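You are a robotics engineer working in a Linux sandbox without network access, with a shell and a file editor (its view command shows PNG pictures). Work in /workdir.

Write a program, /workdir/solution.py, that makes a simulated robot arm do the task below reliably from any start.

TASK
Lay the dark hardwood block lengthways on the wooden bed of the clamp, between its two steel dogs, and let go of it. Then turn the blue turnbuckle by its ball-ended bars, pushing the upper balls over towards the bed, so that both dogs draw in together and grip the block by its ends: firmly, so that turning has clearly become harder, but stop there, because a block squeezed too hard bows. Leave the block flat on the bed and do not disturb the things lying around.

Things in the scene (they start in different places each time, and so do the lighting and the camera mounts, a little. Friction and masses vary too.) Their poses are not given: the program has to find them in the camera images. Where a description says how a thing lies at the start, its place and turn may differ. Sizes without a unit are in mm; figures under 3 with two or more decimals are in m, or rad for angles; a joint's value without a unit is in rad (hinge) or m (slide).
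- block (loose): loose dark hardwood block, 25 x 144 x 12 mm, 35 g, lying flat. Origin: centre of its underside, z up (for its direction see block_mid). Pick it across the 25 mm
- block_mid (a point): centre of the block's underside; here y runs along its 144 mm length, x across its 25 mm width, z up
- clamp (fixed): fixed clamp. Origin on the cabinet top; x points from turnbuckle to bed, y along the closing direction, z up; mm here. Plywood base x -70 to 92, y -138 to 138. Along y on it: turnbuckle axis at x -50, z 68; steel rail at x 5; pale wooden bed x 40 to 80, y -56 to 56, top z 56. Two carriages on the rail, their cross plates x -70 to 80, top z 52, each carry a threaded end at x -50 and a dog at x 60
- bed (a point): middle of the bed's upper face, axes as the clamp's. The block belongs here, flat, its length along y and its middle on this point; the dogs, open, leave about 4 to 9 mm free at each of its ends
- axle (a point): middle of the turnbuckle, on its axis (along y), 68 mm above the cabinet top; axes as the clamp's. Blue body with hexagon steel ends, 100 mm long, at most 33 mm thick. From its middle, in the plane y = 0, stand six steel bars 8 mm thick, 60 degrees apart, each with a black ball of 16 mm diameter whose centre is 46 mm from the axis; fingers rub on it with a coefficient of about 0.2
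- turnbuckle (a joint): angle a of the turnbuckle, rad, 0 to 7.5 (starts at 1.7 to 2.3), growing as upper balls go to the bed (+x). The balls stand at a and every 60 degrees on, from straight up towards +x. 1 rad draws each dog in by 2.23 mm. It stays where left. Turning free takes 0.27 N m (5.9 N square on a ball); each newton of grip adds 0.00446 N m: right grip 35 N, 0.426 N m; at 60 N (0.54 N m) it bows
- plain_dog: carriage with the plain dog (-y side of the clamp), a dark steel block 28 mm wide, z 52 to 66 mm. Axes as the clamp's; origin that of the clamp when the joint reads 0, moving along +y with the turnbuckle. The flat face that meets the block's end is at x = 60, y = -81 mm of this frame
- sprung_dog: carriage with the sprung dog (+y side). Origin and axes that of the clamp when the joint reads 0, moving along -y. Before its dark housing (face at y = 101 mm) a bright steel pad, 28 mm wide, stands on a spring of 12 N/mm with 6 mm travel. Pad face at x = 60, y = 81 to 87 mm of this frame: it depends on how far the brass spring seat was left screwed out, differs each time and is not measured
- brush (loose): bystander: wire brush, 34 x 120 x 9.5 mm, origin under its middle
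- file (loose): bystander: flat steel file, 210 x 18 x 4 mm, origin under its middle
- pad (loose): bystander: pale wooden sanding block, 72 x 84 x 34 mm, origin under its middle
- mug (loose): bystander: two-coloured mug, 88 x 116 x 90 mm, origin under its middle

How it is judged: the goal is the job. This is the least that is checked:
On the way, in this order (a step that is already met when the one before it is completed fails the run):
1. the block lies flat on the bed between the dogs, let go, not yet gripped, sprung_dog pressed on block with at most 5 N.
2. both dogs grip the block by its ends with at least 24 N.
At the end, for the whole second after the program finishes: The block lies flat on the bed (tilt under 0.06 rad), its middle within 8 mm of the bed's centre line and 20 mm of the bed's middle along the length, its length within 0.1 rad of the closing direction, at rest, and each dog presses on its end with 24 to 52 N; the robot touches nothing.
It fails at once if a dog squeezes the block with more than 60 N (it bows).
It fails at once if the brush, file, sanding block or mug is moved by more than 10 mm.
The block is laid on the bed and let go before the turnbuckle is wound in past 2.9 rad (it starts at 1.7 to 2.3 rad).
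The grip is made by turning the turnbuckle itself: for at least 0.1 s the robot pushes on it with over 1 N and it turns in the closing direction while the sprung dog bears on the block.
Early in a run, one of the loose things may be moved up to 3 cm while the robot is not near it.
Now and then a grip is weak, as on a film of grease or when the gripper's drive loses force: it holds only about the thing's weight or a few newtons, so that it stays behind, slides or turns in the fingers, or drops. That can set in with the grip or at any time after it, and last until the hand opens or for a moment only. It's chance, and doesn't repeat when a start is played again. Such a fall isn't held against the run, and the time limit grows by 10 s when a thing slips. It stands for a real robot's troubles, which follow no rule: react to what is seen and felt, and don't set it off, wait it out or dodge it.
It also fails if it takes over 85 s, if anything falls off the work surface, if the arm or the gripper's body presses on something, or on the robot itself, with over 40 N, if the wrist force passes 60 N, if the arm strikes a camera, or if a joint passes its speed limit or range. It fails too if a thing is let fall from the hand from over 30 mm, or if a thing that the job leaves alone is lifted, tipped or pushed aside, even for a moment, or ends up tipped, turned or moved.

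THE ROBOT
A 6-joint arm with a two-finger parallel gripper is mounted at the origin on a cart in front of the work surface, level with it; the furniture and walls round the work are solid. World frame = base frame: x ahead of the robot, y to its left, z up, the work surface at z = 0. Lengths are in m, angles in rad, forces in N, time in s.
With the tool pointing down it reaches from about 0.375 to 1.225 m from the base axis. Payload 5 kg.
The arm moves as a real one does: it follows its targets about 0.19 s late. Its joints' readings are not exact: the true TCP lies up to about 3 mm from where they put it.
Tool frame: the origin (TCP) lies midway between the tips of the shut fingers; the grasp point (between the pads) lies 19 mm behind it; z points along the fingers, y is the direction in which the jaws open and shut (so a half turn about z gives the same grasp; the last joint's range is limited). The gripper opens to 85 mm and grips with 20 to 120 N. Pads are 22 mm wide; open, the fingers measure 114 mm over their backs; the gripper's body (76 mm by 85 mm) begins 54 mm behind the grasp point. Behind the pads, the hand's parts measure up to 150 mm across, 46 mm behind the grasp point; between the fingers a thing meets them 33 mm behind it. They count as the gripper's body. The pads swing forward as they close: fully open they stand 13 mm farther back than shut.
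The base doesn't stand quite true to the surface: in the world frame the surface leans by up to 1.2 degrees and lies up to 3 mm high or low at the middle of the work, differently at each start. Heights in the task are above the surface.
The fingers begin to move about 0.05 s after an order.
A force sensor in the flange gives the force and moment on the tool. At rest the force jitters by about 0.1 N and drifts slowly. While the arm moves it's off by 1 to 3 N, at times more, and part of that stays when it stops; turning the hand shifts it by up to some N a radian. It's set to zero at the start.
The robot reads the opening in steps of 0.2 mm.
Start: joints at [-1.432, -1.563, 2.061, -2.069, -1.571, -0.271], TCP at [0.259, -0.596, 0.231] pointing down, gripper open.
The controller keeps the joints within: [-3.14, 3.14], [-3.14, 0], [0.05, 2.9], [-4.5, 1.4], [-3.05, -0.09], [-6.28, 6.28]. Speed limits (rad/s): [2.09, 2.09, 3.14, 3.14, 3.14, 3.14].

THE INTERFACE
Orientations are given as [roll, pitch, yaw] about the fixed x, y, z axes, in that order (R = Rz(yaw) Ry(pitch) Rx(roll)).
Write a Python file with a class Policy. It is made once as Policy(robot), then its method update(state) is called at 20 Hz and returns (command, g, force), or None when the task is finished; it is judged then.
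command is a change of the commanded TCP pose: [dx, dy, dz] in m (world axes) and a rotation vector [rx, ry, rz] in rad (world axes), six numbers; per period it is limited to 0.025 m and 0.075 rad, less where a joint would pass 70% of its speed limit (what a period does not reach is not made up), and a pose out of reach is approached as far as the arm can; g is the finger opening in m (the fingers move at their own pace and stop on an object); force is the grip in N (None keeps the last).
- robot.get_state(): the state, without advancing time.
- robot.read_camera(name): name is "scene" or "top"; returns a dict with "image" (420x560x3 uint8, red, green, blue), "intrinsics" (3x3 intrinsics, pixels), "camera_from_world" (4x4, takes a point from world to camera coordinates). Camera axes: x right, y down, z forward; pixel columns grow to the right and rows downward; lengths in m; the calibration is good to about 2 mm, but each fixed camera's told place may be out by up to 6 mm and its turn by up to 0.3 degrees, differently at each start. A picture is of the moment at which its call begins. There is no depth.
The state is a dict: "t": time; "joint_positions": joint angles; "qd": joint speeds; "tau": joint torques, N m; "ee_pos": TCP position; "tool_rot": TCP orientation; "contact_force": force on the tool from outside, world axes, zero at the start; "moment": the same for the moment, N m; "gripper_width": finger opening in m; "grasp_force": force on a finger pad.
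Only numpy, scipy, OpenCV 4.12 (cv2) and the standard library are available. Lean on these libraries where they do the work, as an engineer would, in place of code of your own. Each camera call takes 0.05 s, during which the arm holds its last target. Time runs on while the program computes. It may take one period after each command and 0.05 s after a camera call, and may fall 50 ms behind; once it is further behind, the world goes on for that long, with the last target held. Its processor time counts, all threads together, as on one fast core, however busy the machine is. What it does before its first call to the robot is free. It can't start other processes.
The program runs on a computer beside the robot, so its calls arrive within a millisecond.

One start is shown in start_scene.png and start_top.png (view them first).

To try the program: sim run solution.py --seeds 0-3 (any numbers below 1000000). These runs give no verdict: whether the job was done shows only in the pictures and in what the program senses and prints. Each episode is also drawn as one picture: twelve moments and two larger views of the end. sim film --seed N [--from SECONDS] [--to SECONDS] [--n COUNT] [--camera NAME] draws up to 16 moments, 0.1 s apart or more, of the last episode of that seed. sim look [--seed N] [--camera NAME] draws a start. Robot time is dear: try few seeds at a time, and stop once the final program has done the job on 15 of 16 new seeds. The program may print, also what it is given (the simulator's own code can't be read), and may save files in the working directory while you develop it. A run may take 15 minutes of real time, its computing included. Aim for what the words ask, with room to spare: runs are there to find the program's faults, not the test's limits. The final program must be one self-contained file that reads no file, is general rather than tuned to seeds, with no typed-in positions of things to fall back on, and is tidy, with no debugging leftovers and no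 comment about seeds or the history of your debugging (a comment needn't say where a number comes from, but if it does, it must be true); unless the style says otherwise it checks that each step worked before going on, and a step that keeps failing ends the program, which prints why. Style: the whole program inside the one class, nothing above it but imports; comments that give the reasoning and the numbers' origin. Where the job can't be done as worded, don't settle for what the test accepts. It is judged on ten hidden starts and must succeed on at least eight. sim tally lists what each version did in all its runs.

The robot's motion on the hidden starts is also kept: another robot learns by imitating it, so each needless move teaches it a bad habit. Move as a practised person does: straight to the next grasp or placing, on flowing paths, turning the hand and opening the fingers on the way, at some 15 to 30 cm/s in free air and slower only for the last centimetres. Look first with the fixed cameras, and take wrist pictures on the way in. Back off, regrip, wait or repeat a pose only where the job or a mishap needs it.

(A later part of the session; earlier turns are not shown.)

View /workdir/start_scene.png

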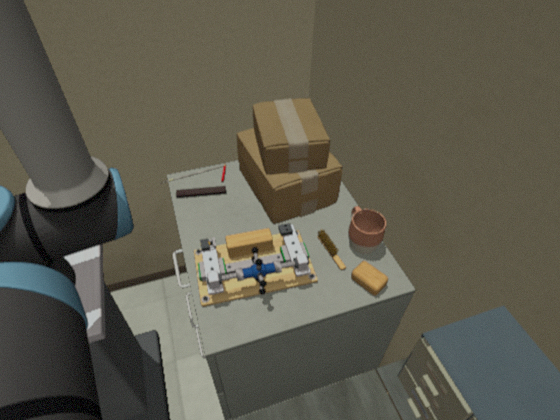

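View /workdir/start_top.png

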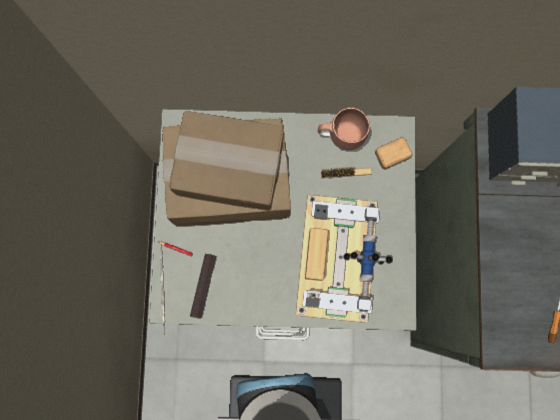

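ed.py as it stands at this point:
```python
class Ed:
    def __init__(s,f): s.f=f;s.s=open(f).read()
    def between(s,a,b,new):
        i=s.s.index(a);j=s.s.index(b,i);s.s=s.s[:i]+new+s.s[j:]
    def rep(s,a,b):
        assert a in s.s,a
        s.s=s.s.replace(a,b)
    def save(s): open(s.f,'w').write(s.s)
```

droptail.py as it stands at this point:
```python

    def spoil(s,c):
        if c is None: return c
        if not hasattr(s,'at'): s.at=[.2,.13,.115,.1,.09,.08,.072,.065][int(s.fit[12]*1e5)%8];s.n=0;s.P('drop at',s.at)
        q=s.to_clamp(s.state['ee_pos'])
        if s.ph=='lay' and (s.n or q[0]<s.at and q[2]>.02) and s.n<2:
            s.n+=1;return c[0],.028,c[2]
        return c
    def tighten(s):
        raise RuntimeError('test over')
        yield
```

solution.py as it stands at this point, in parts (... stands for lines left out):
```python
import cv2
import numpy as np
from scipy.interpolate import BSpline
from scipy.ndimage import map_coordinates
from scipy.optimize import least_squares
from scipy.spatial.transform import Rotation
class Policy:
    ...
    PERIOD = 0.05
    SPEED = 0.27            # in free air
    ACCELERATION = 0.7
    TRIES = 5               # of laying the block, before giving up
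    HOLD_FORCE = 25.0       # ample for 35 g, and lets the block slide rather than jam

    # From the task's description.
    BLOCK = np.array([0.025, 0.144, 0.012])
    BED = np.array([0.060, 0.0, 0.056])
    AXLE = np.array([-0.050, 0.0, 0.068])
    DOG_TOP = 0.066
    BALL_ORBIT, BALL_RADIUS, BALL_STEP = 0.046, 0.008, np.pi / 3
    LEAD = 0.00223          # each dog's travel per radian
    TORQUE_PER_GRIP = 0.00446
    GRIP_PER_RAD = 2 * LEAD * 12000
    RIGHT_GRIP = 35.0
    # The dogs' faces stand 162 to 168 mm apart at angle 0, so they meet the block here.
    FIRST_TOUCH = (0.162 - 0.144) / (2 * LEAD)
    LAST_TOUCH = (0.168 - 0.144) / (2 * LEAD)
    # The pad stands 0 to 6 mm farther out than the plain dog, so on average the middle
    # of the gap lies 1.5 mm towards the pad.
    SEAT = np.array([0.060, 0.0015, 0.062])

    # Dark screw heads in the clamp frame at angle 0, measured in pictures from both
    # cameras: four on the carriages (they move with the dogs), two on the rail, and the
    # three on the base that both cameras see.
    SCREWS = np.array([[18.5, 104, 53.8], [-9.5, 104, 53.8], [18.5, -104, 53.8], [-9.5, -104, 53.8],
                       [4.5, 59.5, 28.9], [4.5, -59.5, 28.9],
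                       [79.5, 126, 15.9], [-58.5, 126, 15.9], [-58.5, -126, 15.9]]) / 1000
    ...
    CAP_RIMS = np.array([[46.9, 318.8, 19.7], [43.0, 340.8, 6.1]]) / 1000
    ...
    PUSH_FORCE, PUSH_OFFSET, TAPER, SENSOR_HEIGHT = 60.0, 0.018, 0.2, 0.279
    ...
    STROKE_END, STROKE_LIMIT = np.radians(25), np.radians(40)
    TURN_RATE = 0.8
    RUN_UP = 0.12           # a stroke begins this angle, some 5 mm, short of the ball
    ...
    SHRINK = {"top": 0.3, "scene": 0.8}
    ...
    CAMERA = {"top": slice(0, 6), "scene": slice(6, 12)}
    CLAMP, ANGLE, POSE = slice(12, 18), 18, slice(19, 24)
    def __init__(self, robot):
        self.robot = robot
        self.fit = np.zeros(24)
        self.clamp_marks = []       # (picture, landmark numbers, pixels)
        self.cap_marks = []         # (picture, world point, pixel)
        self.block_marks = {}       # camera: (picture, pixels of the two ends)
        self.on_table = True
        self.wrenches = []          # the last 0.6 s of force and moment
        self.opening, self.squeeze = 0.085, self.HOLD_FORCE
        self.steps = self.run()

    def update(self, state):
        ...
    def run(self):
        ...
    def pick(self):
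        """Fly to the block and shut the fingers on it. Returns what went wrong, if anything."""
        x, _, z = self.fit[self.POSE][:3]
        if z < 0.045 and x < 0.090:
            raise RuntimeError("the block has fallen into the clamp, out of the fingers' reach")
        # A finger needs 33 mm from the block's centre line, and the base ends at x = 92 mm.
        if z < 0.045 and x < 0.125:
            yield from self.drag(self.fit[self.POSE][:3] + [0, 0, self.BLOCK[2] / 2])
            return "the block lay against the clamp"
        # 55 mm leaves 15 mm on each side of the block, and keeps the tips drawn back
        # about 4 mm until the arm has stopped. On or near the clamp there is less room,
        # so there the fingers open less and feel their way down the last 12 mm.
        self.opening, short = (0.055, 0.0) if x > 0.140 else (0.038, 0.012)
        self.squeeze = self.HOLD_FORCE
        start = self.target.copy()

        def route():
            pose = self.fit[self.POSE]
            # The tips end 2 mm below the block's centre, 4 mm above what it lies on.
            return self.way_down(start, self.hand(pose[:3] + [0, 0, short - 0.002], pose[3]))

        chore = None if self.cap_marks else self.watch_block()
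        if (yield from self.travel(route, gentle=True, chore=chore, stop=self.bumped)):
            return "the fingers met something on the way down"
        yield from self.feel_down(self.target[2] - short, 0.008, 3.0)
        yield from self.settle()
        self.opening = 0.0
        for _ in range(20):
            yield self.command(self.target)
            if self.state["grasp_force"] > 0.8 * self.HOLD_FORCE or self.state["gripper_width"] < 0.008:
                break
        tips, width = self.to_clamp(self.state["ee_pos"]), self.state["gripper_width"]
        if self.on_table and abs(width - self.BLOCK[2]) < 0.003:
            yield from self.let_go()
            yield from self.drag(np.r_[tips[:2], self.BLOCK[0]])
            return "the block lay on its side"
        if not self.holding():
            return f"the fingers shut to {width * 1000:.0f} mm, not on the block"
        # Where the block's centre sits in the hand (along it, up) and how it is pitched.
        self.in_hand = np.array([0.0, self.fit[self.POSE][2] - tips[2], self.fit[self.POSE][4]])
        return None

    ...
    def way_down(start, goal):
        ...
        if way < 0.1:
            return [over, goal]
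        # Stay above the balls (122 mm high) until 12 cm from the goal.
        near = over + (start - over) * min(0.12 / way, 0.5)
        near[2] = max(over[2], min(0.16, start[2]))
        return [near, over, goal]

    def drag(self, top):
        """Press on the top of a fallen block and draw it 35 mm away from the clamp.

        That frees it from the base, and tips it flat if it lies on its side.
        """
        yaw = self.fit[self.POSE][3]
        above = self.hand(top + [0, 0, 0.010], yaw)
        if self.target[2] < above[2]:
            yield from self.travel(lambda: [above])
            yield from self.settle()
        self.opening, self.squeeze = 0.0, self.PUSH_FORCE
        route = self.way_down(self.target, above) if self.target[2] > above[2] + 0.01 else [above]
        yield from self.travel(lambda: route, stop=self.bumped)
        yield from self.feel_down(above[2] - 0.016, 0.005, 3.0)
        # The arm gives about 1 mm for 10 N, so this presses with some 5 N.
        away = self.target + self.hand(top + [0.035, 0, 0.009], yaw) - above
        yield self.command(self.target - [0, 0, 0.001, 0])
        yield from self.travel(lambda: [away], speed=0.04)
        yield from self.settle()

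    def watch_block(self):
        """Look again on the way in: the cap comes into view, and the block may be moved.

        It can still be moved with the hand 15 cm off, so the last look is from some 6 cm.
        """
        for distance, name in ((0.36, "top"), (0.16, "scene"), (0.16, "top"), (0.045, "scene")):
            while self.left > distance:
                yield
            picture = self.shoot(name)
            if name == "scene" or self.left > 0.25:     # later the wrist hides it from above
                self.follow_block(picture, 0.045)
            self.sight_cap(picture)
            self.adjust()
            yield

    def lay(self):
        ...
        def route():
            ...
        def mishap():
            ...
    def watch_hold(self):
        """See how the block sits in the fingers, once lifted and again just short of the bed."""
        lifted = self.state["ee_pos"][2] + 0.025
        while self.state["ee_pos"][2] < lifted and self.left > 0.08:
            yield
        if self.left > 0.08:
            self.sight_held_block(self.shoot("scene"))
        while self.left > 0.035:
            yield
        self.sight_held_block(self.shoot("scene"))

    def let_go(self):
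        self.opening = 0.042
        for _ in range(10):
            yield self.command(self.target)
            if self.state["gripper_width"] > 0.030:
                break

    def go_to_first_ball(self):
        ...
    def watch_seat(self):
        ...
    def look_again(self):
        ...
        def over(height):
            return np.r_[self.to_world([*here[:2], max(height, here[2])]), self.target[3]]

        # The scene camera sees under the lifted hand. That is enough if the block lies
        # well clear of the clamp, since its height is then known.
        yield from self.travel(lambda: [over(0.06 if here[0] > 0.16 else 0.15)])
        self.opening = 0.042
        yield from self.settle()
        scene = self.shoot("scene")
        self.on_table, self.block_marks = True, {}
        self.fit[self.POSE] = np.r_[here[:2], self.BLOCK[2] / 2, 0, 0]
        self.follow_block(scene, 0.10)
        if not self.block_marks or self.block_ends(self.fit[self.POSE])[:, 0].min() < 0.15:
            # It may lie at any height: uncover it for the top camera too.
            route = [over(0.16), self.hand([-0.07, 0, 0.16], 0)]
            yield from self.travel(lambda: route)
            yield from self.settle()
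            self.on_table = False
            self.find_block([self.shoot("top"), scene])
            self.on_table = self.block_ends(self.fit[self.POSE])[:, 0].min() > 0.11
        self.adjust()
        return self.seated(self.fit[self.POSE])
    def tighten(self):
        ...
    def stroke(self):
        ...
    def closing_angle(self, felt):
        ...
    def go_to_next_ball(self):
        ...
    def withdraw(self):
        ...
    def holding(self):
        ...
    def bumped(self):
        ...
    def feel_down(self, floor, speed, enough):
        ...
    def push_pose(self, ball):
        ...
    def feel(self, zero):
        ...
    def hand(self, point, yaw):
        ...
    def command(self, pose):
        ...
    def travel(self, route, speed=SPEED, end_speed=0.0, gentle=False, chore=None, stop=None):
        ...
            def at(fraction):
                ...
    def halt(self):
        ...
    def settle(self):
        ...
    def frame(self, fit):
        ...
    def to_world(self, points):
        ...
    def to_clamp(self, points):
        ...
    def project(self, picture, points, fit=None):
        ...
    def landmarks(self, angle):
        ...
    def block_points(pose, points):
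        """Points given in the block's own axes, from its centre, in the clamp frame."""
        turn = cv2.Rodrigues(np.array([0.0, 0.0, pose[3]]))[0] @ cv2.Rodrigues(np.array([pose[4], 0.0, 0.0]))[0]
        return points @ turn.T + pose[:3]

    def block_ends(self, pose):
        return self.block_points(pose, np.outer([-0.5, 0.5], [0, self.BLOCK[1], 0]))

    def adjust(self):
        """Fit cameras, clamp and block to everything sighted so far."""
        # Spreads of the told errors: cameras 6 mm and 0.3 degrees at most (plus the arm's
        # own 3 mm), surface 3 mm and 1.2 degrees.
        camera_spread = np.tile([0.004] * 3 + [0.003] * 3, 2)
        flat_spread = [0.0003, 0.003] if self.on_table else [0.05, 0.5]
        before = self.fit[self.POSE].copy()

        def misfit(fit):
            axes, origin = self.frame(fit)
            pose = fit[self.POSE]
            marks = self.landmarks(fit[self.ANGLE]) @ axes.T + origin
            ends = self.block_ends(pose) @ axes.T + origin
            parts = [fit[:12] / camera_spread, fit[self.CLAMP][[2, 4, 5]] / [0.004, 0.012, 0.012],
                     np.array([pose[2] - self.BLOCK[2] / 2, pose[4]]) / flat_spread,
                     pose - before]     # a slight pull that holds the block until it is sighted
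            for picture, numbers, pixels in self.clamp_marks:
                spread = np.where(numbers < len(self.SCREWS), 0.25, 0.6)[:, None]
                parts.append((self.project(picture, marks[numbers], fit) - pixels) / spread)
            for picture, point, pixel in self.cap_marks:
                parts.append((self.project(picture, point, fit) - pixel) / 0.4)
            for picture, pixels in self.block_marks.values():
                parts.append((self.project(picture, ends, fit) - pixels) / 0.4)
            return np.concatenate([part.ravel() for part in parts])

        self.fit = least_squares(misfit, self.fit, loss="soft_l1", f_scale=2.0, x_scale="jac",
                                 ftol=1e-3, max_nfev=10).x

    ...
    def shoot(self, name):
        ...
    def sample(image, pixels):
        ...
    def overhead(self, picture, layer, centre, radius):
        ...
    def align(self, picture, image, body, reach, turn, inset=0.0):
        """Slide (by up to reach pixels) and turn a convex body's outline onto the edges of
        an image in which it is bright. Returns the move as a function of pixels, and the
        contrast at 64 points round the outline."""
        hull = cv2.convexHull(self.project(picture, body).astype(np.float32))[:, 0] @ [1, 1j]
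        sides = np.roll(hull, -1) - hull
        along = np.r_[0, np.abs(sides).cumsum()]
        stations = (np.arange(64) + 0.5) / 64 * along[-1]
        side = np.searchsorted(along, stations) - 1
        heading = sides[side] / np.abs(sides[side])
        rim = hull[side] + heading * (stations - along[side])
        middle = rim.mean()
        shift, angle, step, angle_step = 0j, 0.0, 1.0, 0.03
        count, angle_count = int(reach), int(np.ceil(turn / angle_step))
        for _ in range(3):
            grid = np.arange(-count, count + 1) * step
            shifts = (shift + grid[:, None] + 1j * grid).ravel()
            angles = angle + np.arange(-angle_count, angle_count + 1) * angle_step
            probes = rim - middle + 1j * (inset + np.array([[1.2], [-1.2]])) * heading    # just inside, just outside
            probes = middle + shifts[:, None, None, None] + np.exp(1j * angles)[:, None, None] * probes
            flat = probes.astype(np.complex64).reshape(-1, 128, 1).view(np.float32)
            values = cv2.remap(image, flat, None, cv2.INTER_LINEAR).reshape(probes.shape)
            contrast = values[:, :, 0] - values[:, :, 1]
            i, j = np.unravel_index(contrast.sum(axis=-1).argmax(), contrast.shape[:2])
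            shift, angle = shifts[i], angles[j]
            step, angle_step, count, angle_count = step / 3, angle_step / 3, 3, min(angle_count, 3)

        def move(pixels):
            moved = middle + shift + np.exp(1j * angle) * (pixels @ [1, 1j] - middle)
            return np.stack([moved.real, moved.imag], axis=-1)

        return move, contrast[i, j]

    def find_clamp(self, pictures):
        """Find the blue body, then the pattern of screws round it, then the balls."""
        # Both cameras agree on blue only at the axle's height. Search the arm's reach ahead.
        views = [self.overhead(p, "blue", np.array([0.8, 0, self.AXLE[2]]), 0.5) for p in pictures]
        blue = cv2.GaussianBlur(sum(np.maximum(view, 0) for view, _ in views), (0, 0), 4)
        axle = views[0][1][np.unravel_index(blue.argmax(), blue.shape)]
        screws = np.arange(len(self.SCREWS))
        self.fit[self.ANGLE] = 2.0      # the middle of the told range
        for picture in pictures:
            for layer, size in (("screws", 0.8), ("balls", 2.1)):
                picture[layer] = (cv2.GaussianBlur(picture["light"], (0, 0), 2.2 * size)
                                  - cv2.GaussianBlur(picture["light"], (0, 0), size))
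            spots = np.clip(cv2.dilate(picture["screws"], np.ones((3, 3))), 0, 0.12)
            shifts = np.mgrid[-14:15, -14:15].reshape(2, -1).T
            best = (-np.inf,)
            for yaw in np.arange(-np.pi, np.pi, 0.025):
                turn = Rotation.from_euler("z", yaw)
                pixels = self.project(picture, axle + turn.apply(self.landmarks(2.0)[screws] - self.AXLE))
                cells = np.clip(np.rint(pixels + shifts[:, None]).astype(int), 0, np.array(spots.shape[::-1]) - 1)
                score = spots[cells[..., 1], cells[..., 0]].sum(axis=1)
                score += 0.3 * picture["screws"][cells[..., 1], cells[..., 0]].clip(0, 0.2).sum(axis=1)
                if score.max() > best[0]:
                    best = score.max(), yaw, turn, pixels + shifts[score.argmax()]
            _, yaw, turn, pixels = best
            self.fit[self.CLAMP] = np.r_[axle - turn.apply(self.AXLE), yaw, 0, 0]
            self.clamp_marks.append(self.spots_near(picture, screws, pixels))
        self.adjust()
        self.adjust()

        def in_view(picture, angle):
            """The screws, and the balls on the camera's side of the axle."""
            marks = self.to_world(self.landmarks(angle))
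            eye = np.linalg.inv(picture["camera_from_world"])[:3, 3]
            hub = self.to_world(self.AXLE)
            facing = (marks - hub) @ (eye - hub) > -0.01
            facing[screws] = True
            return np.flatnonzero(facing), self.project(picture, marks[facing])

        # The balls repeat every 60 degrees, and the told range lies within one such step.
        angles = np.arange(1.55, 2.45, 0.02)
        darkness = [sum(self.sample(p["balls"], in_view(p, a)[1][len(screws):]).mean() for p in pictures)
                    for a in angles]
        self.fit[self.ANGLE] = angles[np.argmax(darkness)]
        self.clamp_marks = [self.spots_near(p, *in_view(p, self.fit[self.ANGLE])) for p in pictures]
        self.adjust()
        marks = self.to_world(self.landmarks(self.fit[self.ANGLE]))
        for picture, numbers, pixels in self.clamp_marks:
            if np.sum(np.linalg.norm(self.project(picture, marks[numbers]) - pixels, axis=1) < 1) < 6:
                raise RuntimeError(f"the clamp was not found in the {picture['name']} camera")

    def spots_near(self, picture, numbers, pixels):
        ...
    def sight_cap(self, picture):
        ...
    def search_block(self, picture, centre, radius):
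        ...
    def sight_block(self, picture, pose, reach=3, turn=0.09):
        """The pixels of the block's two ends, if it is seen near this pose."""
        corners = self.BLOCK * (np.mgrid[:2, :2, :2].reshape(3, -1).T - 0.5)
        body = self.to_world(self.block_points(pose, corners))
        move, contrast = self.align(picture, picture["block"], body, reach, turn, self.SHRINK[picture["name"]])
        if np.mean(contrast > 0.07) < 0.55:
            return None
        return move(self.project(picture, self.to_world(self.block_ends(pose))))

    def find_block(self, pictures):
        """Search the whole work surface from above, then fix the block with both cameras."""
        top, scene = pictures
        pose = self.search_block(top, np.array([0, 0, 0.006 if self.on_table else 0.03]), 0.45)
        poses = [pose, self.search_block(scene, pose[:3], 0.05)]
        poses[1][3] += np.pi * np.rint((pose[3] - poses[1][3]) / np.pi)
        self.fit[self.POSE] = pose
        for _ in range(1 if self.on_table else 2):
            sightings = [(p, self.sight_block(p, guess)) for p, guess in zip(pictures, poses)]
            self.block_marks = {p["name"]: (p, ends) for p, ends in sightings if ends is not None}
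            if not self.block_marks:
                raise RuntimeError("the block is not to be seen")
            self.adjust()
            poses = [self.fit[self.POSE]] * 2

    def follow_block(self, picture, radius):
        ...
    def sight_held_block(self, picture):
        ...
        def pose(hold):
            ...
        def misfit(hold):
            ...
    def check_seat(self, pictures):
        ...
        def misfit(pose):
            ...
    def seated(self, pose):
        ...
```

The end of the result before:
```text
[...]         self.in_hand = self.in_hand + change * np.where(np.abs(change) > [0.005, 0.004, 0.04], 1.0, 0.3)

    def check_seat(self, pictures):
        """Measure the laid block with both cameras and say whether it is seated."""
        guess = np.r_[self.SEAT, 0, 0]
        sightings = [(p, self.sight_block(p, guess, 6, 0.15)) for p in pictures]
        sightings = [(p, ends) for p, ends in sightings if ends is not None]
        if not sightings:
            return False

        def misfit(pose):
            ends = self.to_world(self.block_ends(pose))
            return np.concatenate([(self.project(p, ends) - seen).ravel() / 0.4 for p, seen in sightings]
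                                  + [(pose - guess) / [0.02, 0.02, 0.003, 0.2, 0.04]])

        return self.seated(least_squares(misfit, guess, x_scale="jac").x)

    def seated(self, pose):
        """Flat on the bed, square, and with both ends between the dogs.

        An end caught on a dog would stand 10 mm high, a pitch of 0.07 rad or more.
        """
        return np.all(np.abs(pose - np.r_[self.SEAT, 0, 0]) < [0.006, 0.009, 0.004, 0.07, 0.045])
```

```bash
cd /workdir; python3 - <<'E'
from ed import Ed
e=Ed('solution.py')
e.rep("    BED = np.array([0.060, 0.0, 0.056])\n","")
e.rep("    # The pad stands 0 to 6 mm farther out than the plain dog, so on average the middle\n    # of the gap lies 1.5 mm towards the pad.\n","    # Where the block's centre belongs. The pad stands 0 to 6 mm farther out than the plain\n    # dog, so on average the middle of the gap lies 1.5 mm towards the pad.\n")
e.rep('''        # A finger needs 33 mm from the block's centre line, and the base ends at x = 92 mm.
        if z < 0.045 and x < 0.125:
            yield from self.drag(self.fit[self.POSE][:3] + [0, 0, self.BLOCK[2] / 2])
''','''        # The fingers' links need some 55 mm beside the bed, which ends at x = 80 mm.
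        if z < 0.045 and x < 0.137:
            yield from self.drag(self.fit[self.POSE][:3] + [0, 0, self.BLOCK[2] / 2])
''')
e.rep("if x > 0.140 else","if x > 0.150 else")
e.between("        for _ in range(20):\n            yield self.command(self.target)\n            if self.state[\"grasp_force\"]","        if self.on_table and abs(width",'''        width = np.inf
        for _ in range(20):
            yield self.command(self.target)
            before, width = width, self.state["gripper_width"]
            # A weak grip never reaches the force, but the fingers stop all the same.
            if self.state["grasp_force"] > 0.8 * self.HOLD_FORCE or before - 0.0003 < width < 0.03:
                break
        tips = self.to_clamp(self.state["ee_pos"])
''')
e.between("    def drag(","    def watch_block",'''    def drag(self, top):
        """Press on the top of a fallen block and draw it 45 mm sideways, away from the clamp.

        That frees it from the base, and tips it flat if it lies on its side.
        """
        yaw = self.fit[self.POSE][3]
        rise = np.r_[self.target[:2], max(self.target[2], top[2] + 0.04), self.target[3]]
        yield from self.travel(lambda: [rise])
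        yield from self.settle()
        # With its jaws along the block the hand is narrow enough to pass the bed.
        above = self.hand(top + [0, 0, 0.010], yaw + np.pi / 2)
        route = self.way_down(self.target, above)
        self.opening, self.squeeze = 0.0, self.PUSH_FORCE
        yield from self.travel(lambda: route, gentle=True, stop=self.bumped)
        yield from self.feel_down(above[2] - 0.016, 0.005, 3.0)
        # Going a millimetre deeper presses with 5 to 10 N.
        yield self.command(self.target - [0, 0, 0.001, 0])
        away = self.target + np.r_[self.frame(self.fit)[0] @ [np.cos(yaw), np.sin(yaw), 0] * 0.045, 0]
        yield from self.travel(lambda: [away], speed=0.05)
        yield from self.settle()

''')
e.rep("        self.adjust()\n        self.adjust()\n","        self.adjust(rounds=30)\n")
e.rep("def adjust(self):","def adjust(self, rounds=10):");e.rep("max_nfev=10","max_nfev=rounds")
e.rep("        self.on_table = True\n        self.wrenches","        self.on_table = True        # whether the block is known to lie flat on the surface\n        self.wrenches")
e.rep('''    def find_clamp(self, pictures):
        """Find the blue body, then the pattern of screws round it, then the balls."""
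''','''    def find_clamp(self, pictures):
        """Find the blue body, then the pattern of screws round it, then the balls."""
''')
e.rep('''            for layer, size in (("screws"''','''            # Dark spots of a screw head's size and of a ball's, as differences of blurs.
            for layer, size in (("screws"''')
e.rep('''            spots = np.clip(''','''            # Try every yaw and small shift. Each screw's vote is capped, so that
            # one very dark spot can't outweigh the pattern.
            spots = np.clip(''')
e.rep('''        if np.mean(contrast > 0.07) < 0.55:''','''        # The hand may hide a third of the outline; most of the rest must show an edge.
        if np.mean(contrast > 0.07) < 0.55:''')
e.rep("        hull = cv2.convexHull(","        # Pixels are complex numbers here, so that a turn is a product.\n        hull = cv2.convexHull(")
e.rep("        for _ in range(3):\n            grid","        for _ in range(3):      # a grid search, three times finer each round\n            grid")
e.rep("            probes = rim - middle + 1j * (inset + np.array([[1.2], [-1.2]])) * heading    # just inside, just outside\n","            # Compare the image just inside the outline with that just outside.\n            probes = rim - middle + 1j * (inset + np.array([[1.2], [-1.2]])) * heading\n")
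e.rep('''        if self.left > 0.08:
            self.sight_held_block(self.shoot("scene"))
''','''        if self.left > 0.08:
            self.sight_held_block(self.shoot("scene"))
''')
e.rep('''    def let_go(self):
''','''    def let_go(self):
        """Open the fingers and wait until they are off the block."""
''')
e.save()
open('droptail.py','w').write('''
    def spoil(s,c):
        if c is None: return c
        if not hasattr(s,'at'): s.at=[1,.122,.112,.104,.097,.13][int(s.fit[12]*1e5)%6];s.n=0;s.P('drop at',s.at)
        q=s.to_clamp(s.state['ee_pos'])
        if s.ph=='lay' and (s.n or q[0]<s.at) and s.n<(2 if s.at<1 else 6):
            s.n+=1;return c[0],.028,c[2]
        return c
    def drag(s,top):
        s.P('DRAG',top*1e3);yield from super().drag(top);s.P('dragged',s.wrenches[-1][:3])
    def tighten(s):
        raise RuntimeError('test over')
        yield
''')
E
cat solution.py devtail.py > dev.py; cat dev.py droptail.py > drop.py; sim run drop.py --seeds 30-37 | grep -v "logs/\|held"
```

```text
seed 30: ran (16.92 s, 0.27 s of it while the program computed)
  peaks (forces smoothed over 0.04 s; joint_speed as a share of its limit): {'wrist_N': 26.12, 'joint_speed': 0.37}
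  printed:
    0.00 block [324.26   6.04   6.02] [0.13 0.  ] a 2.17
    0.00 drop at 0.112
    4.97 picked [336.86 -11.58   6.  ] [0.13 0.  ] 4 ['scene'] [-5.48 -0.42 11.44]
    7.02 laid
    7.0 s: the block slipped out
    9.02 seated False [10.59 -0.98  0.56 58.23  6.4 ]
    9.02 block [70.59  0.52 62.56] [0.06 0.01] a 2.16
    12.37 picked [70.59  0.52 62.56] [0.06 0.01] 4 ['top', 'scene'] [-9.63  3.91 19.81]
    14.02 let go [-0.05 -0.26 -1.48] [-13.05   5.82  25.01] 27
    14.12 laid
    15.27 seated True [ 1.82 -0.13  0.98 -6.72  1.21]
    Stopped at 15.5 s: test over
seed 31: ran (17.02 s, 0.27 s of it while the program computed)
  peaks (forces smoothed over 0.04 s; joint_speed as a share of its limit): {'wrist_N': 30.73, 'joint_speed': 0.32}
  printed:
    0.00 block [179.62  -2.6    6.04] [-0.31 -0.  ] a 2.23
    0.00 drop at 0.122
    4.40 picked [186.49  13.34   6.01] [-0.31 -0.  ] 4 ['top', 'scene'] [-5.64  1.74 13.05]
    5.80 laid
    5.8 s: the block slipped out
    7.75 seated False [ 87.12  14.73 -55.98  55.14  -0.22]
    7.75 block [147.12  16.23   6.02] [ 0.06 -0.  ] a 2.23
    11.57 picked [147.12  16.23   6.02] [ 0.06 -0.  ] 4 ['top', 'scene'] [-11.42   3.43  26.73]
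    13.82 let go [-0.01  0.17 -2.13] [-11.89   5.98  24.06] 27
    13.92 laid
    15.37 seated True [ 0.29 -0.14  0.13 -2.12 -6.82]
    Stopped at 15.6 s: test over
seed 32: ran (22.57 s, 0.28 s of it while the program computed)
  peaks (forces smoothed over 0.04 s; joint_speed as a share of its limit): {'wrist_N': 36.59, 'joint_speed': 0.44}
  printed:
    0.00 block [329.51  29.29   6.01] [0.22 0.  ] a 1.9
    0.00 drop at 0.13
    4.79 picked [329.75  29.09   5.99] [0.22 0.  ] 4 ['top', 'scene'] [-6.82 -0.17 12.7 ]
    6.74 laid
    6.7 s: the block slipped out
    8.69 seated False [ 70.59   1.92 -55.99 110.72   0.22]
    8.69 block [130.59   3.42   6.01] [0.11 0.  ] a 1.9
    8.69 DRAG [130.59   3.42  12.01]
    14.62 dragged [-0.99 -3.62  5.74]
    14.62 picked [130.59   3.42   6.01] [0.11 0.  ] 4 ['top', 'scene'] [-0.8   0.25  0.27]
    14.6 s: the block lay against the clamp
    15.38 seated False [114.11   7.04 -56.   119.54   0.05]
    15.38 block [174.11   8.54   6.  ] [0.12 0.  ] a 1.9
    17.77 picked [174.11   8.54   6.  ] [0.12 0.  ] 4 ['scene'] [-6.58  1.85 14.61]
    19.57 let go [-0.03 -0.16 -2.24] [-7.31  9.19 25.51] 28
    19.68 laid
    20.88 seated True [ 1.3  -0.37  0.41 -1.7  11.85]
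    Stopped at 21.2 s: test over
seed 33: ran (12.74 s, 0.19 s of it while the program computed)
  peaks (forces smoothed over 0.04 s; joint_speed as a share of its limit): {'wrist_N': 20.66, 'joint_speed': 0.38}
  printed:
    0.00 block [246.79  87.97   6.03] [-0.05  0.  ] a 2.06
    0.00 drop at 1
    4.59 picked [264.34  88.     6.02] [-0.04  0.  ] 4 ['top', 'scene'] [-7.02  0.21 13.54]
    5.14 laid
    5.1 s: the block slipped out
    5.49 seated False [204.71  86.13 -56.   -56.58   0.  ]
    5.49 block [264.71  87.63   6.  ] [-0.06  0.  ] a 2.06
    6.79 picked [264.71  87.63   6.  ] [-0.06  0.  ] 4 ['scene'] [-5.    0.43 12.24]
    9.79 let go [-0.06 -0.54 -1.95] [-12.68   4.77  24.62] 27
    9.89 laid
    11.09 seated True [-0.9   0.21  0.32 -2.77 -2.52]
    Stopped at 11.3 s: test over
seed 34: ran (13.03 s, 0.18 s of it while the program computed)
  peaks (forces smoothed over 0.04 s; joint_speed as a share of its limit): {'wrist_N': 19.31, 'joint_speed': 0.33}
  printed:
    0.00 block [249.36 -11.54   6.03] [-0.24  0.  ] a 1.96
    0.00 drop at 1
    4.78 picked [262.28   5.12   6.  ] [-0.26  0.  ] 4 ['scene'] [-7.33  0.71 14.18]
    5.33 laid
    5.3 s: the block slipped out
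    5.68 seated False [ 201.45    3.76  -56.   -258.96    0.  ]
    5.68 block [261.45   5.26   6.  ] [-0.26  0.  ] a 1.95
    6.98 picked [261.45   5.26   6.  ] [-0.26  0.  ] 4 ['scene'] [-7.36  0.02 15.54]
    10.03 let go [-0.05  0.26 -2.17] [-9.42  4.97 18.94] 27
    10.13 laid
    11.33 seated True [-1.46 -0.1   0.23  0.57 -3.07]
    Stopped at 11.6 s: test over
seed 35: ran (16.3 s, 0.25 s of it while the program computed)
  peaks (forces smoothed over 0.04 s; joint_speed as a share of its limit): {'wrist_N': 17.28, 'joint_speed': 0.33}
  printed:
    0.00 block [237.84  36.6    6.03] [ 0.2 -0. ] a 2.01
    0.00 drop at 0.097
    4.47 picked [232.62  16.77   6.02] [0.19 0.  ] 4 ['top', 'scene'] [-5.62  1.3  10.88]
    6.12 laid
    6.1 s: the block slipped out
    8.12 seated False [  8.81   1.38   0.56 102.46   7.16]
    8.12 block [68.81  2.88 62.56] [0.1  0.01] a 2.0
    11.50 picked [68.81  2.88 62.56] [0.1  0.01] 4 ['top', 'scene'] [-6.33  2.32 14.58]
    13.35 let go [-0.   -0.03 -1.47] [-9.92  4.41 18.79] 27
    13.45 laid
    14.65 seated True [-0.42  0.2   0.2  -2.56 -2.59]
    Stopped at 14.9 s: test over
seed 36: ran (16.27 s, 0.28 s of it while the program computed)
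  peaks (forces smoothed over 0.04 s; joint_speed as a share of its limit): {'wrist_N': 25.9, 'joint_speed': 0.33}
  printed:
    0.00 block [311.13 -29.9    6.02] [0.11 0.  ] a 1.86
    0.00 drop at 0.112
    4.74 picked [291.7  -29.84   6.01] [ 0.11 -0.  ] 4 ['scene'] [-5.94  0.68 11.05]
    6.59 laid
    6.6 s: the block slipped out
    8.59 seated False [ 90.69   0.54 -55.96  -9.74  -0.04]
    8.59 block [150.69   2.04   6.04] [-0.01 -0.  ] a 1.86
    11.03 picked [150.69   2.04   6.04] [-0.01 -0.  ] 4 ['top', 'scene'] [-5.66  2.01 12.17]
    13.28 let go [-0.06 -0.06 -1.43] [-12.2    6.94  25.13] 27
    13.38 laid
    14.62 seated True [ 0.02 -0.12  0.23  0.69 -3.85]
    Stopped at 14.9 s: test over
seed 37: stopped at 11.49 s: the force at the wrist passed 60 N (11.49 s, 0.25 s of it while the program computed)
  peaks (forces smoothed over 0.04 s; joint_speed as a share of its limit): {'wrist_N': 63.37, 'joint_speed': 0.37}
  printed:
    0.00 block [242.44  -5.32   5.99] [ 0.61 -0.  ] a 1.82
    0.00 drop at 0.104
    5.01 picked [232.08  17.6    6.  ] [0.59 0.  ] 4 ['scene'] [-5.69  0.64 12.26]
    6.81 laid
    6.8 s: the block slipped out
    8.76 seated False [  70.75   15.99  -54.88 -101.18    6.22]
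    8.76 block [130.75  17.49   7.12] [-0.1   0.01] a 1.83
    8.76 DRAG [130.75  17.49  13.12]
seed 30 drawn, picture: /workdir/pics/film_83_30.png
seed 31 drawn, picture: /workdir/pics/film_83_31.png
seed 32 drawn, picture: /workdir/pics/film_83_32.png
seed 33 drawn, picture: /workdir/pics/film_83_33.png
seed 34 drawn, picture: /workdir/pics/film_83_34.png
seed 35 drawn, picture: /workdir/pics/film_83_35.png
seed 36 drawn, picture: /workdir/pics/film_83_36.png
seed 37 drawn, picture: /workdir/pics/film_83_37.png
8 run
```

View /workdir/pics/film_83_37.png

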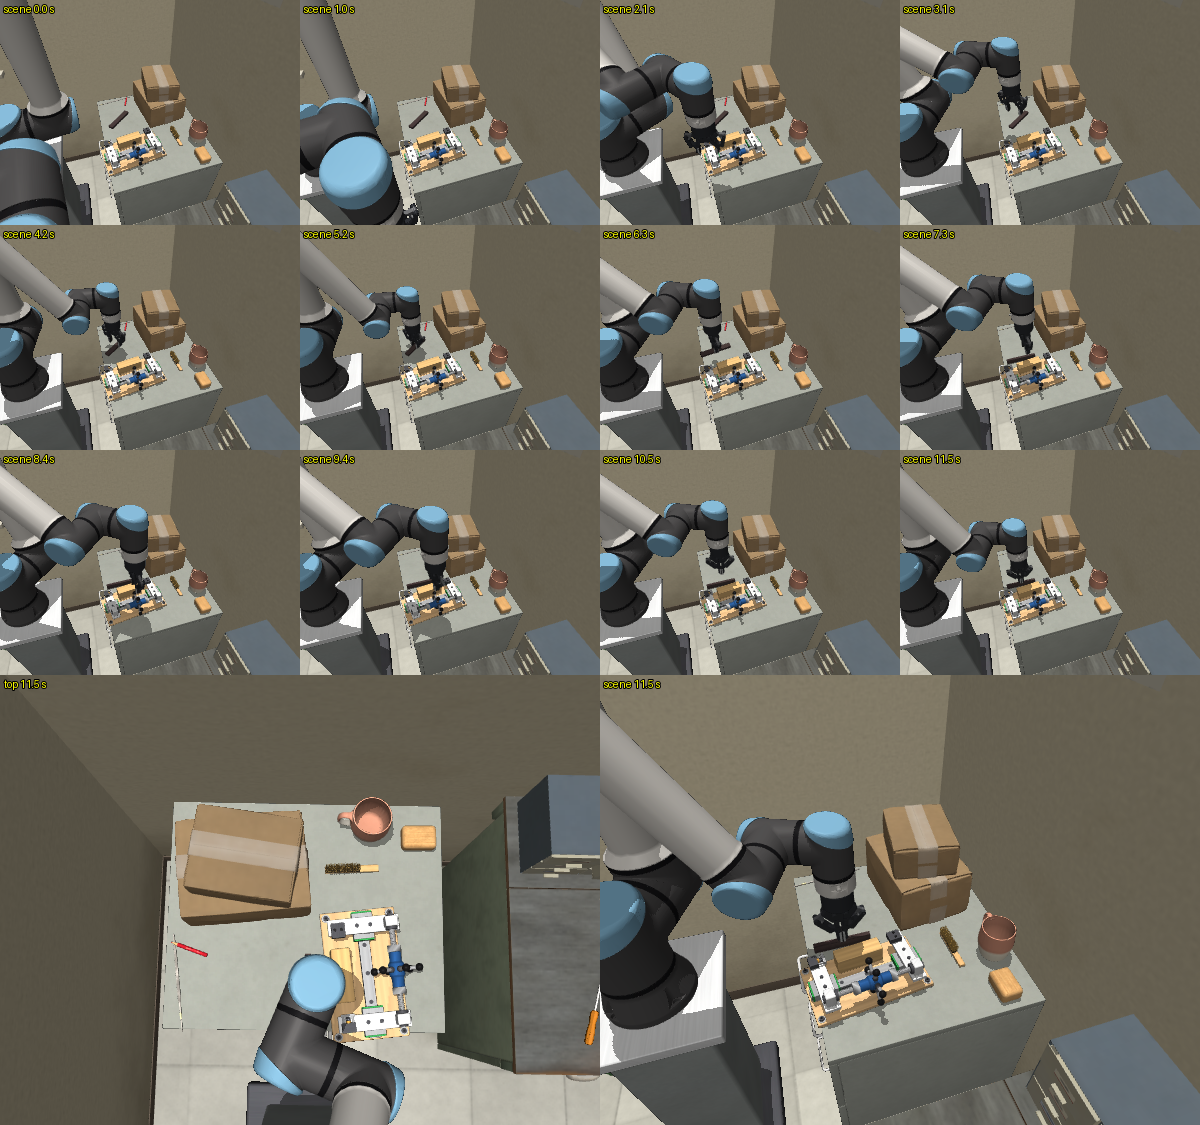

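```bash
cd /workdir; python3 - <<'E'
from ed import Ed
e=Ed('solution.py')
e.rep('''        # With its jaws along the block the hand is narrow enough to pass the bed.
        above = self.hand(top + [0, 0, 0.010], yaw + np.pi / 2)
''','''        # With its jaws along the block the hand is narrow enough to pass the bed. The
        # cameras may take a block on its side for a flat one, so start above either.
        above = self.hand([*top[:2], max(top[2] + 0.008, self.BLOCK[0] + 0.004)], yaw + np.pi / 2)
''')
e.rep("self.feel_down(above[2] - 0.016, 0.005, 3.0)","self.feel_down(self.to_world(top)[2] - 0.006, 0.005, 3.0)")
e.save()
E
cat solution.py devtail.py > dev.py; cat dev.py droptail.py > drop.py; sim run drop.py --seeds 37 | grep -v "logs/\|held"
```

```text
seed 37: ran (48.92 s, 0.27 s of it while the program computed)
  peaks (forces smoothed over 0.04 s; joint_speed as a share of its limit): {'wrist_N': 13.41, 'joint_speed': 0.37}
  printed:
    0.00 block [242.44  -5.32   5.99] [ 0.61 -0.  ] a 1.82
    0.00 drop at 0.104
    5.02 picked [232.32  17.36   6.  ] [ 0.6 -0. ] 4 ['scene'] [-5.87  0.92 12.43]
    6.82 laid
    6.8 s: the block slipped out
    8.77 seated False [ 52.92  29.43 -35.77 -52.69 -14.29]
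    8.77 block [112.92  30.93  26.23] [-0.05 -0.01] a 1.82
    8.77 DRAG [112.92  30.93  32.23]
    15.27 dragged [ 0.22  1.05 -0.31]
    15.27 picked [112.92  30.93  26.23] [-0.05 -0.01] 4 ['top'] [-0.46 -0.05 -0.03]
    15.3 s: the block lay against the clamp
    18.47 seated False [ 52.92  29.43 -35.83 -52.72 -13.95]
    18.47 block [112.92  30.93  26.17] [-0.05 -0.01] a 1.82
    18.47 DRAG [112.92  30.93  32.17]
    24.97 dragged [ 1.22  1.61 -0.61]
    24.97 picked [112.92  30.93  26.17] [-0.05 -0.01] 4 ['top'] [-0.11  0.82 -0.27]
    25.0 s: the block lay against the clamp
    28.17 seated False [ 52.9   29.18 -35.76 -52.73 -13.97]
    28.17 block [112.9   30.68  26.24] [-0.05 -0.01] a 1.82
    28.17 DRAG [112.9   30.68  32.24]
    34.62 dragged [ 0.4   1.47 -0.47]
    34.62 picked [112.9   30.68  26.24] [-0.05 -0.01] 4 ['top'] [-0.85  0.79  0.04]
    34.6 s: the block lay against the clamp
    37.82 seated False [ 52.92  29.43 -35.71 -56.1  -14.78]
    37.82 block [112.92  30.93  26.29] [-0.06 -0.01] a 1.82
    37.82 DRAG [112.92  30.93  32.29]
    44.27 dragged [0.38 1.28 0.03]
    44.27 picked [112.92  30.93  26.29] [-0.06 -0.01] 4 ['top'] [-0.22  0.23  0.17]
    44.3 s: the block lay against the clamp
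    47.47 seated False [ 52.92  29.43 -35.83 -52.73 -13.95]
    Stopped at 47.5 s: could not lay the block in 5 tries
seed 37 drawn, picture: /workdir/pics/film_84_37.png
1 run
```

```bash
cd /workdir; python3 - <<'E'
from ed import Ed
e=Ed('solution.py')
e.rep('''        pose = self.search_block(top, np.array([0, 0, 0.006 if self.on_table else 0.03]), 0.45)
''','''        pose = self.search_block(top, np.array([0, 0, self.BLOCK[2] / 2]), 0.45)
        # One camera can't tell height, so start from that of what lies under the block.
        if not self.on_table and abs(pose[0] - self.SEAT[0]) < 0.028:
            pose = self.search_block(top, np.r_[pose[:2], self.SEAT[2]], 0.03)
''')
e.rep('''        yield from self.drag(self.fit[self.POSE][:3] + [0, 0, self.BLOCK[2] / 2])
''','''        yield from self.drag(self.fit[self.POSE][:2])
''')
e.rep("self.drag(np.r_[tips[:2], self.BLOCK[0]])","self.drag(tips[:2])")
e.rep("def drag(self, top):","def drag(self, place):")
e.rep("max(self.target[2], top[2] + 0.04)","max(self.target[2], 0.06)")
e.rep('''The
        # cameras may take a block on its side for a flat one, so start above either.
        above = self.hand([*top[:2], max(top[2] + 0.008, self.BLOCK[0] + 0.004)], yaw + np.pi / 2)
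''','''Its top may
        # be anywhere from 12 mm up (flat) to 25 (on its side or leaning), so feel for it.
        above = self.hand([*place, self.BLOCK[0] + 0.006], yaw + np.pi / 2)
''')
e.rep("self.to_world(top)[2] - 0.006","self.to_world([*place, self.BLOCK[2] / 2])[2]")
e.save()
E
cat solution.py devtail.py > dev.py; cat dev.py droptail.py > drop.py; sim run drop.py --seeds 37 | grep -v "logs/\|held"; sed -i 's/\[1,.122,.112,.104,.097,.13\]/[.107,.117,.11,.104,.101,.114]/' droptail.py;  cat dev.py droptail.py > drop.py; sim run drop.py --seeds 38-41 | grep -v "logs/\|held"
```

```text
seed 37: stopped at 17.39 s: the force at the wrist passed 60 N (17.39 s, 0.22 s of it while the program computed)
  peaks (forces smoothed over 0.04 s; joint_speed as a share of its limit): {'wrist_N': 61.01, 'joint_speed': 0.43}
  printed:
    0.00 block [242.44  -5.32   5.99] [ 0.61 -0.  ] a 1.82
    0.00 drop at 0.104
    5.01 picked [232.08  17.6    6.  ] [0.59 0.  ] 4 ['scene'] [-5.69  0.64 12.26]
    6.81 laid
    6.8 s: the block slipped out
    8.76 seated False [ 78.88  14.74 -56.   -68.61   0.  ]
    8.76 block [138.88  16.24   6.  ] [-0.07  0.  ] a 1.82
    12.57 let go [ 79.05  14.62 -58.21] [-7.89  2.21 14.4 ] 29
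    12.77 DRAG [139.05  16.12]
seed 37 drawn, picture: /workdir/pics/film_85_37.png
1 run
seed 38: ran (16.82 s, 0.27 s of it while the program computed)
  peaks (forces smoothed over 0.04 s; joint_speed as a share of its limit): {'wrist_N': 24.01, 'joint_speed': 0.35}
  printed:
    0.00 block [302.52  40.05   6.  ] [-0.01  0.  ] a 2.25
    0.00 drop at 0.104
    4.64 picked [288.83  14.78   6.  ] [-0.01 -0.  ] 4 ['top', 'scene'] [-7.67  0.68 14.53]
    6.49 laid
    6.5 s: the block slipped out
    8.49 seated False [11.39  4.6   1.39 60.94  2.93]
    8.49 block [71.39  6.1  63.39] [0.06 0.  ] a 2.25
    11.87 picked [71.39  6.1  63.39] [0.06 0.  ] 4 ['top', 'scene'] [-8.45  4.18 16.77]
    13.62 let go [-0.04  0.21 -0.57] [-12.05   6.2   23.24] 27
    13.72 laid
    15.12 seated True [-1.1  -0.32  0.48  0.13  0.71]
    Stopped at 15.4 s: test over
seed 39: ran (17.1 s, 0.25 s of it while the program computed)
  peaks (forces smoothed over 0.04 s; joint_speed as a share of its limit): {'wrist_N': 26.11, 'joint_speed': 0.3}
  printed:
    0.00 block [202.31  60.68   6.02] [0.26 0.  ] a 2.06
    0.00 drop at 0.11
    4.38 picked [202.25  60.56   6.02] [0.26 0.  ] 4 ['top', 'scene'] [-6.28  1.95 12.96]
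    5.83 laid
    5.8 s: the block slipped out
    7.73 seated False [ 78.26  30.57 -55.97  -9.92   0.2 ]
    7.73 block [138.26  32.07   6.03] [-0.01  0.  ] a 2.06
    11.50 picked [138.26  32.07   6.03] [-0.01  0.  ] 4 ['top', 'scene'] [-10.7    2.71  22.71]
    14.15 let go [-0.05  0.27 -2.13] [-10.75   4.69  20.99] 27
    14.25 laid
    15.40 seated True [ -2.21   0.62  -0.09 -13.12   0.16]
    Stopped at 15.7 s: test over
seed 40: ran (18.57 s, 0.27 s of it while the program computed)
  peaks (forces smoothed over 0.04 s; joint_speed as a share of its limit): {'wrist_N': 24.15, 'joint_speed': 0.4}
  printed:
    0.00 block [246.7   86.99   6.02] [0.64 0.  ] a 2.09
    0.00 drop at 0.104
    4.74 picked [269.51  88.62   6.  ] [0.65 0.  ] 4 ['scene'] [-5.04  0.14 10.51]
    6.64 laid
    6.6 s: the block slipped out
    8.54 seated False [  81.1    34.95  -55.95 -141.74   -0.52]
    8.54 block [141.1   36.45   6.05] [-0.14 -0.  ] a 2.09
    12.32 picked [141.1   36.45   6.05] [-0.14 -0.  ] 4 ['top', 'scene'] [-8.91  2.57 21.17]
    15.62 let go [ 0.03 -0.2  -5.67] [-0.53 -0.5  -0.09] 5
    15.72 laid
    16.92 seated True [ -0.09   0.17   0.14 -10.72   2.56]
    Stopped at 17.2 s: test over
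seed 41: ran (16.56 s, 0.26 s of it while the program computed)
  peaks (forces smoothed over 0.04 s; joint_speed as a share of its limit): {'wrist_N': 34.58, 'joint_speed': 0.36}
  printed:
    0.00 block [309.37  20.05   5.98] [-0.06 -0.  ] a 2.22
    0.00 drop at 0.114
    4.89 picked [303.22   6.1    5.97] [-0.06 -0.  ] 4 ['top', 'scene'] [-6.4   0.34 12.04]
    6.79 laid
    6.8 s: the block slipped out
    8.74 seated False [17.28  6.51 -0.44 -1.91 -7.14]
    8.74 block [77.28  8.01 61.56] [-0.   -0.01] a 2.22
    12.11 picked [77.28  8.01 61.56] [-0.   -0.01] 4 ['top', 'scene'] [-9.81  3.45 18.01]
    13.31 let go [-0.15 -0.44  2.07] [ 3.76  5.34 10.58] 30
    13.46 laid
    14.86 seated True [-0.22  0.88 -0.61 -8.42 -7.9 ]
    Stopped at 15.2 s: test over
seed 38 drawn, picture: /workdir/pics/film_89_38.png
seed 39 drawn, picture: /workdir/pics/film_89_39.png
seed 40 drawn, picture: /workdir/pics/film_89_40.png
seed 41 drawn, picture: /workdir/pics/film_89_41.png
4 run
```

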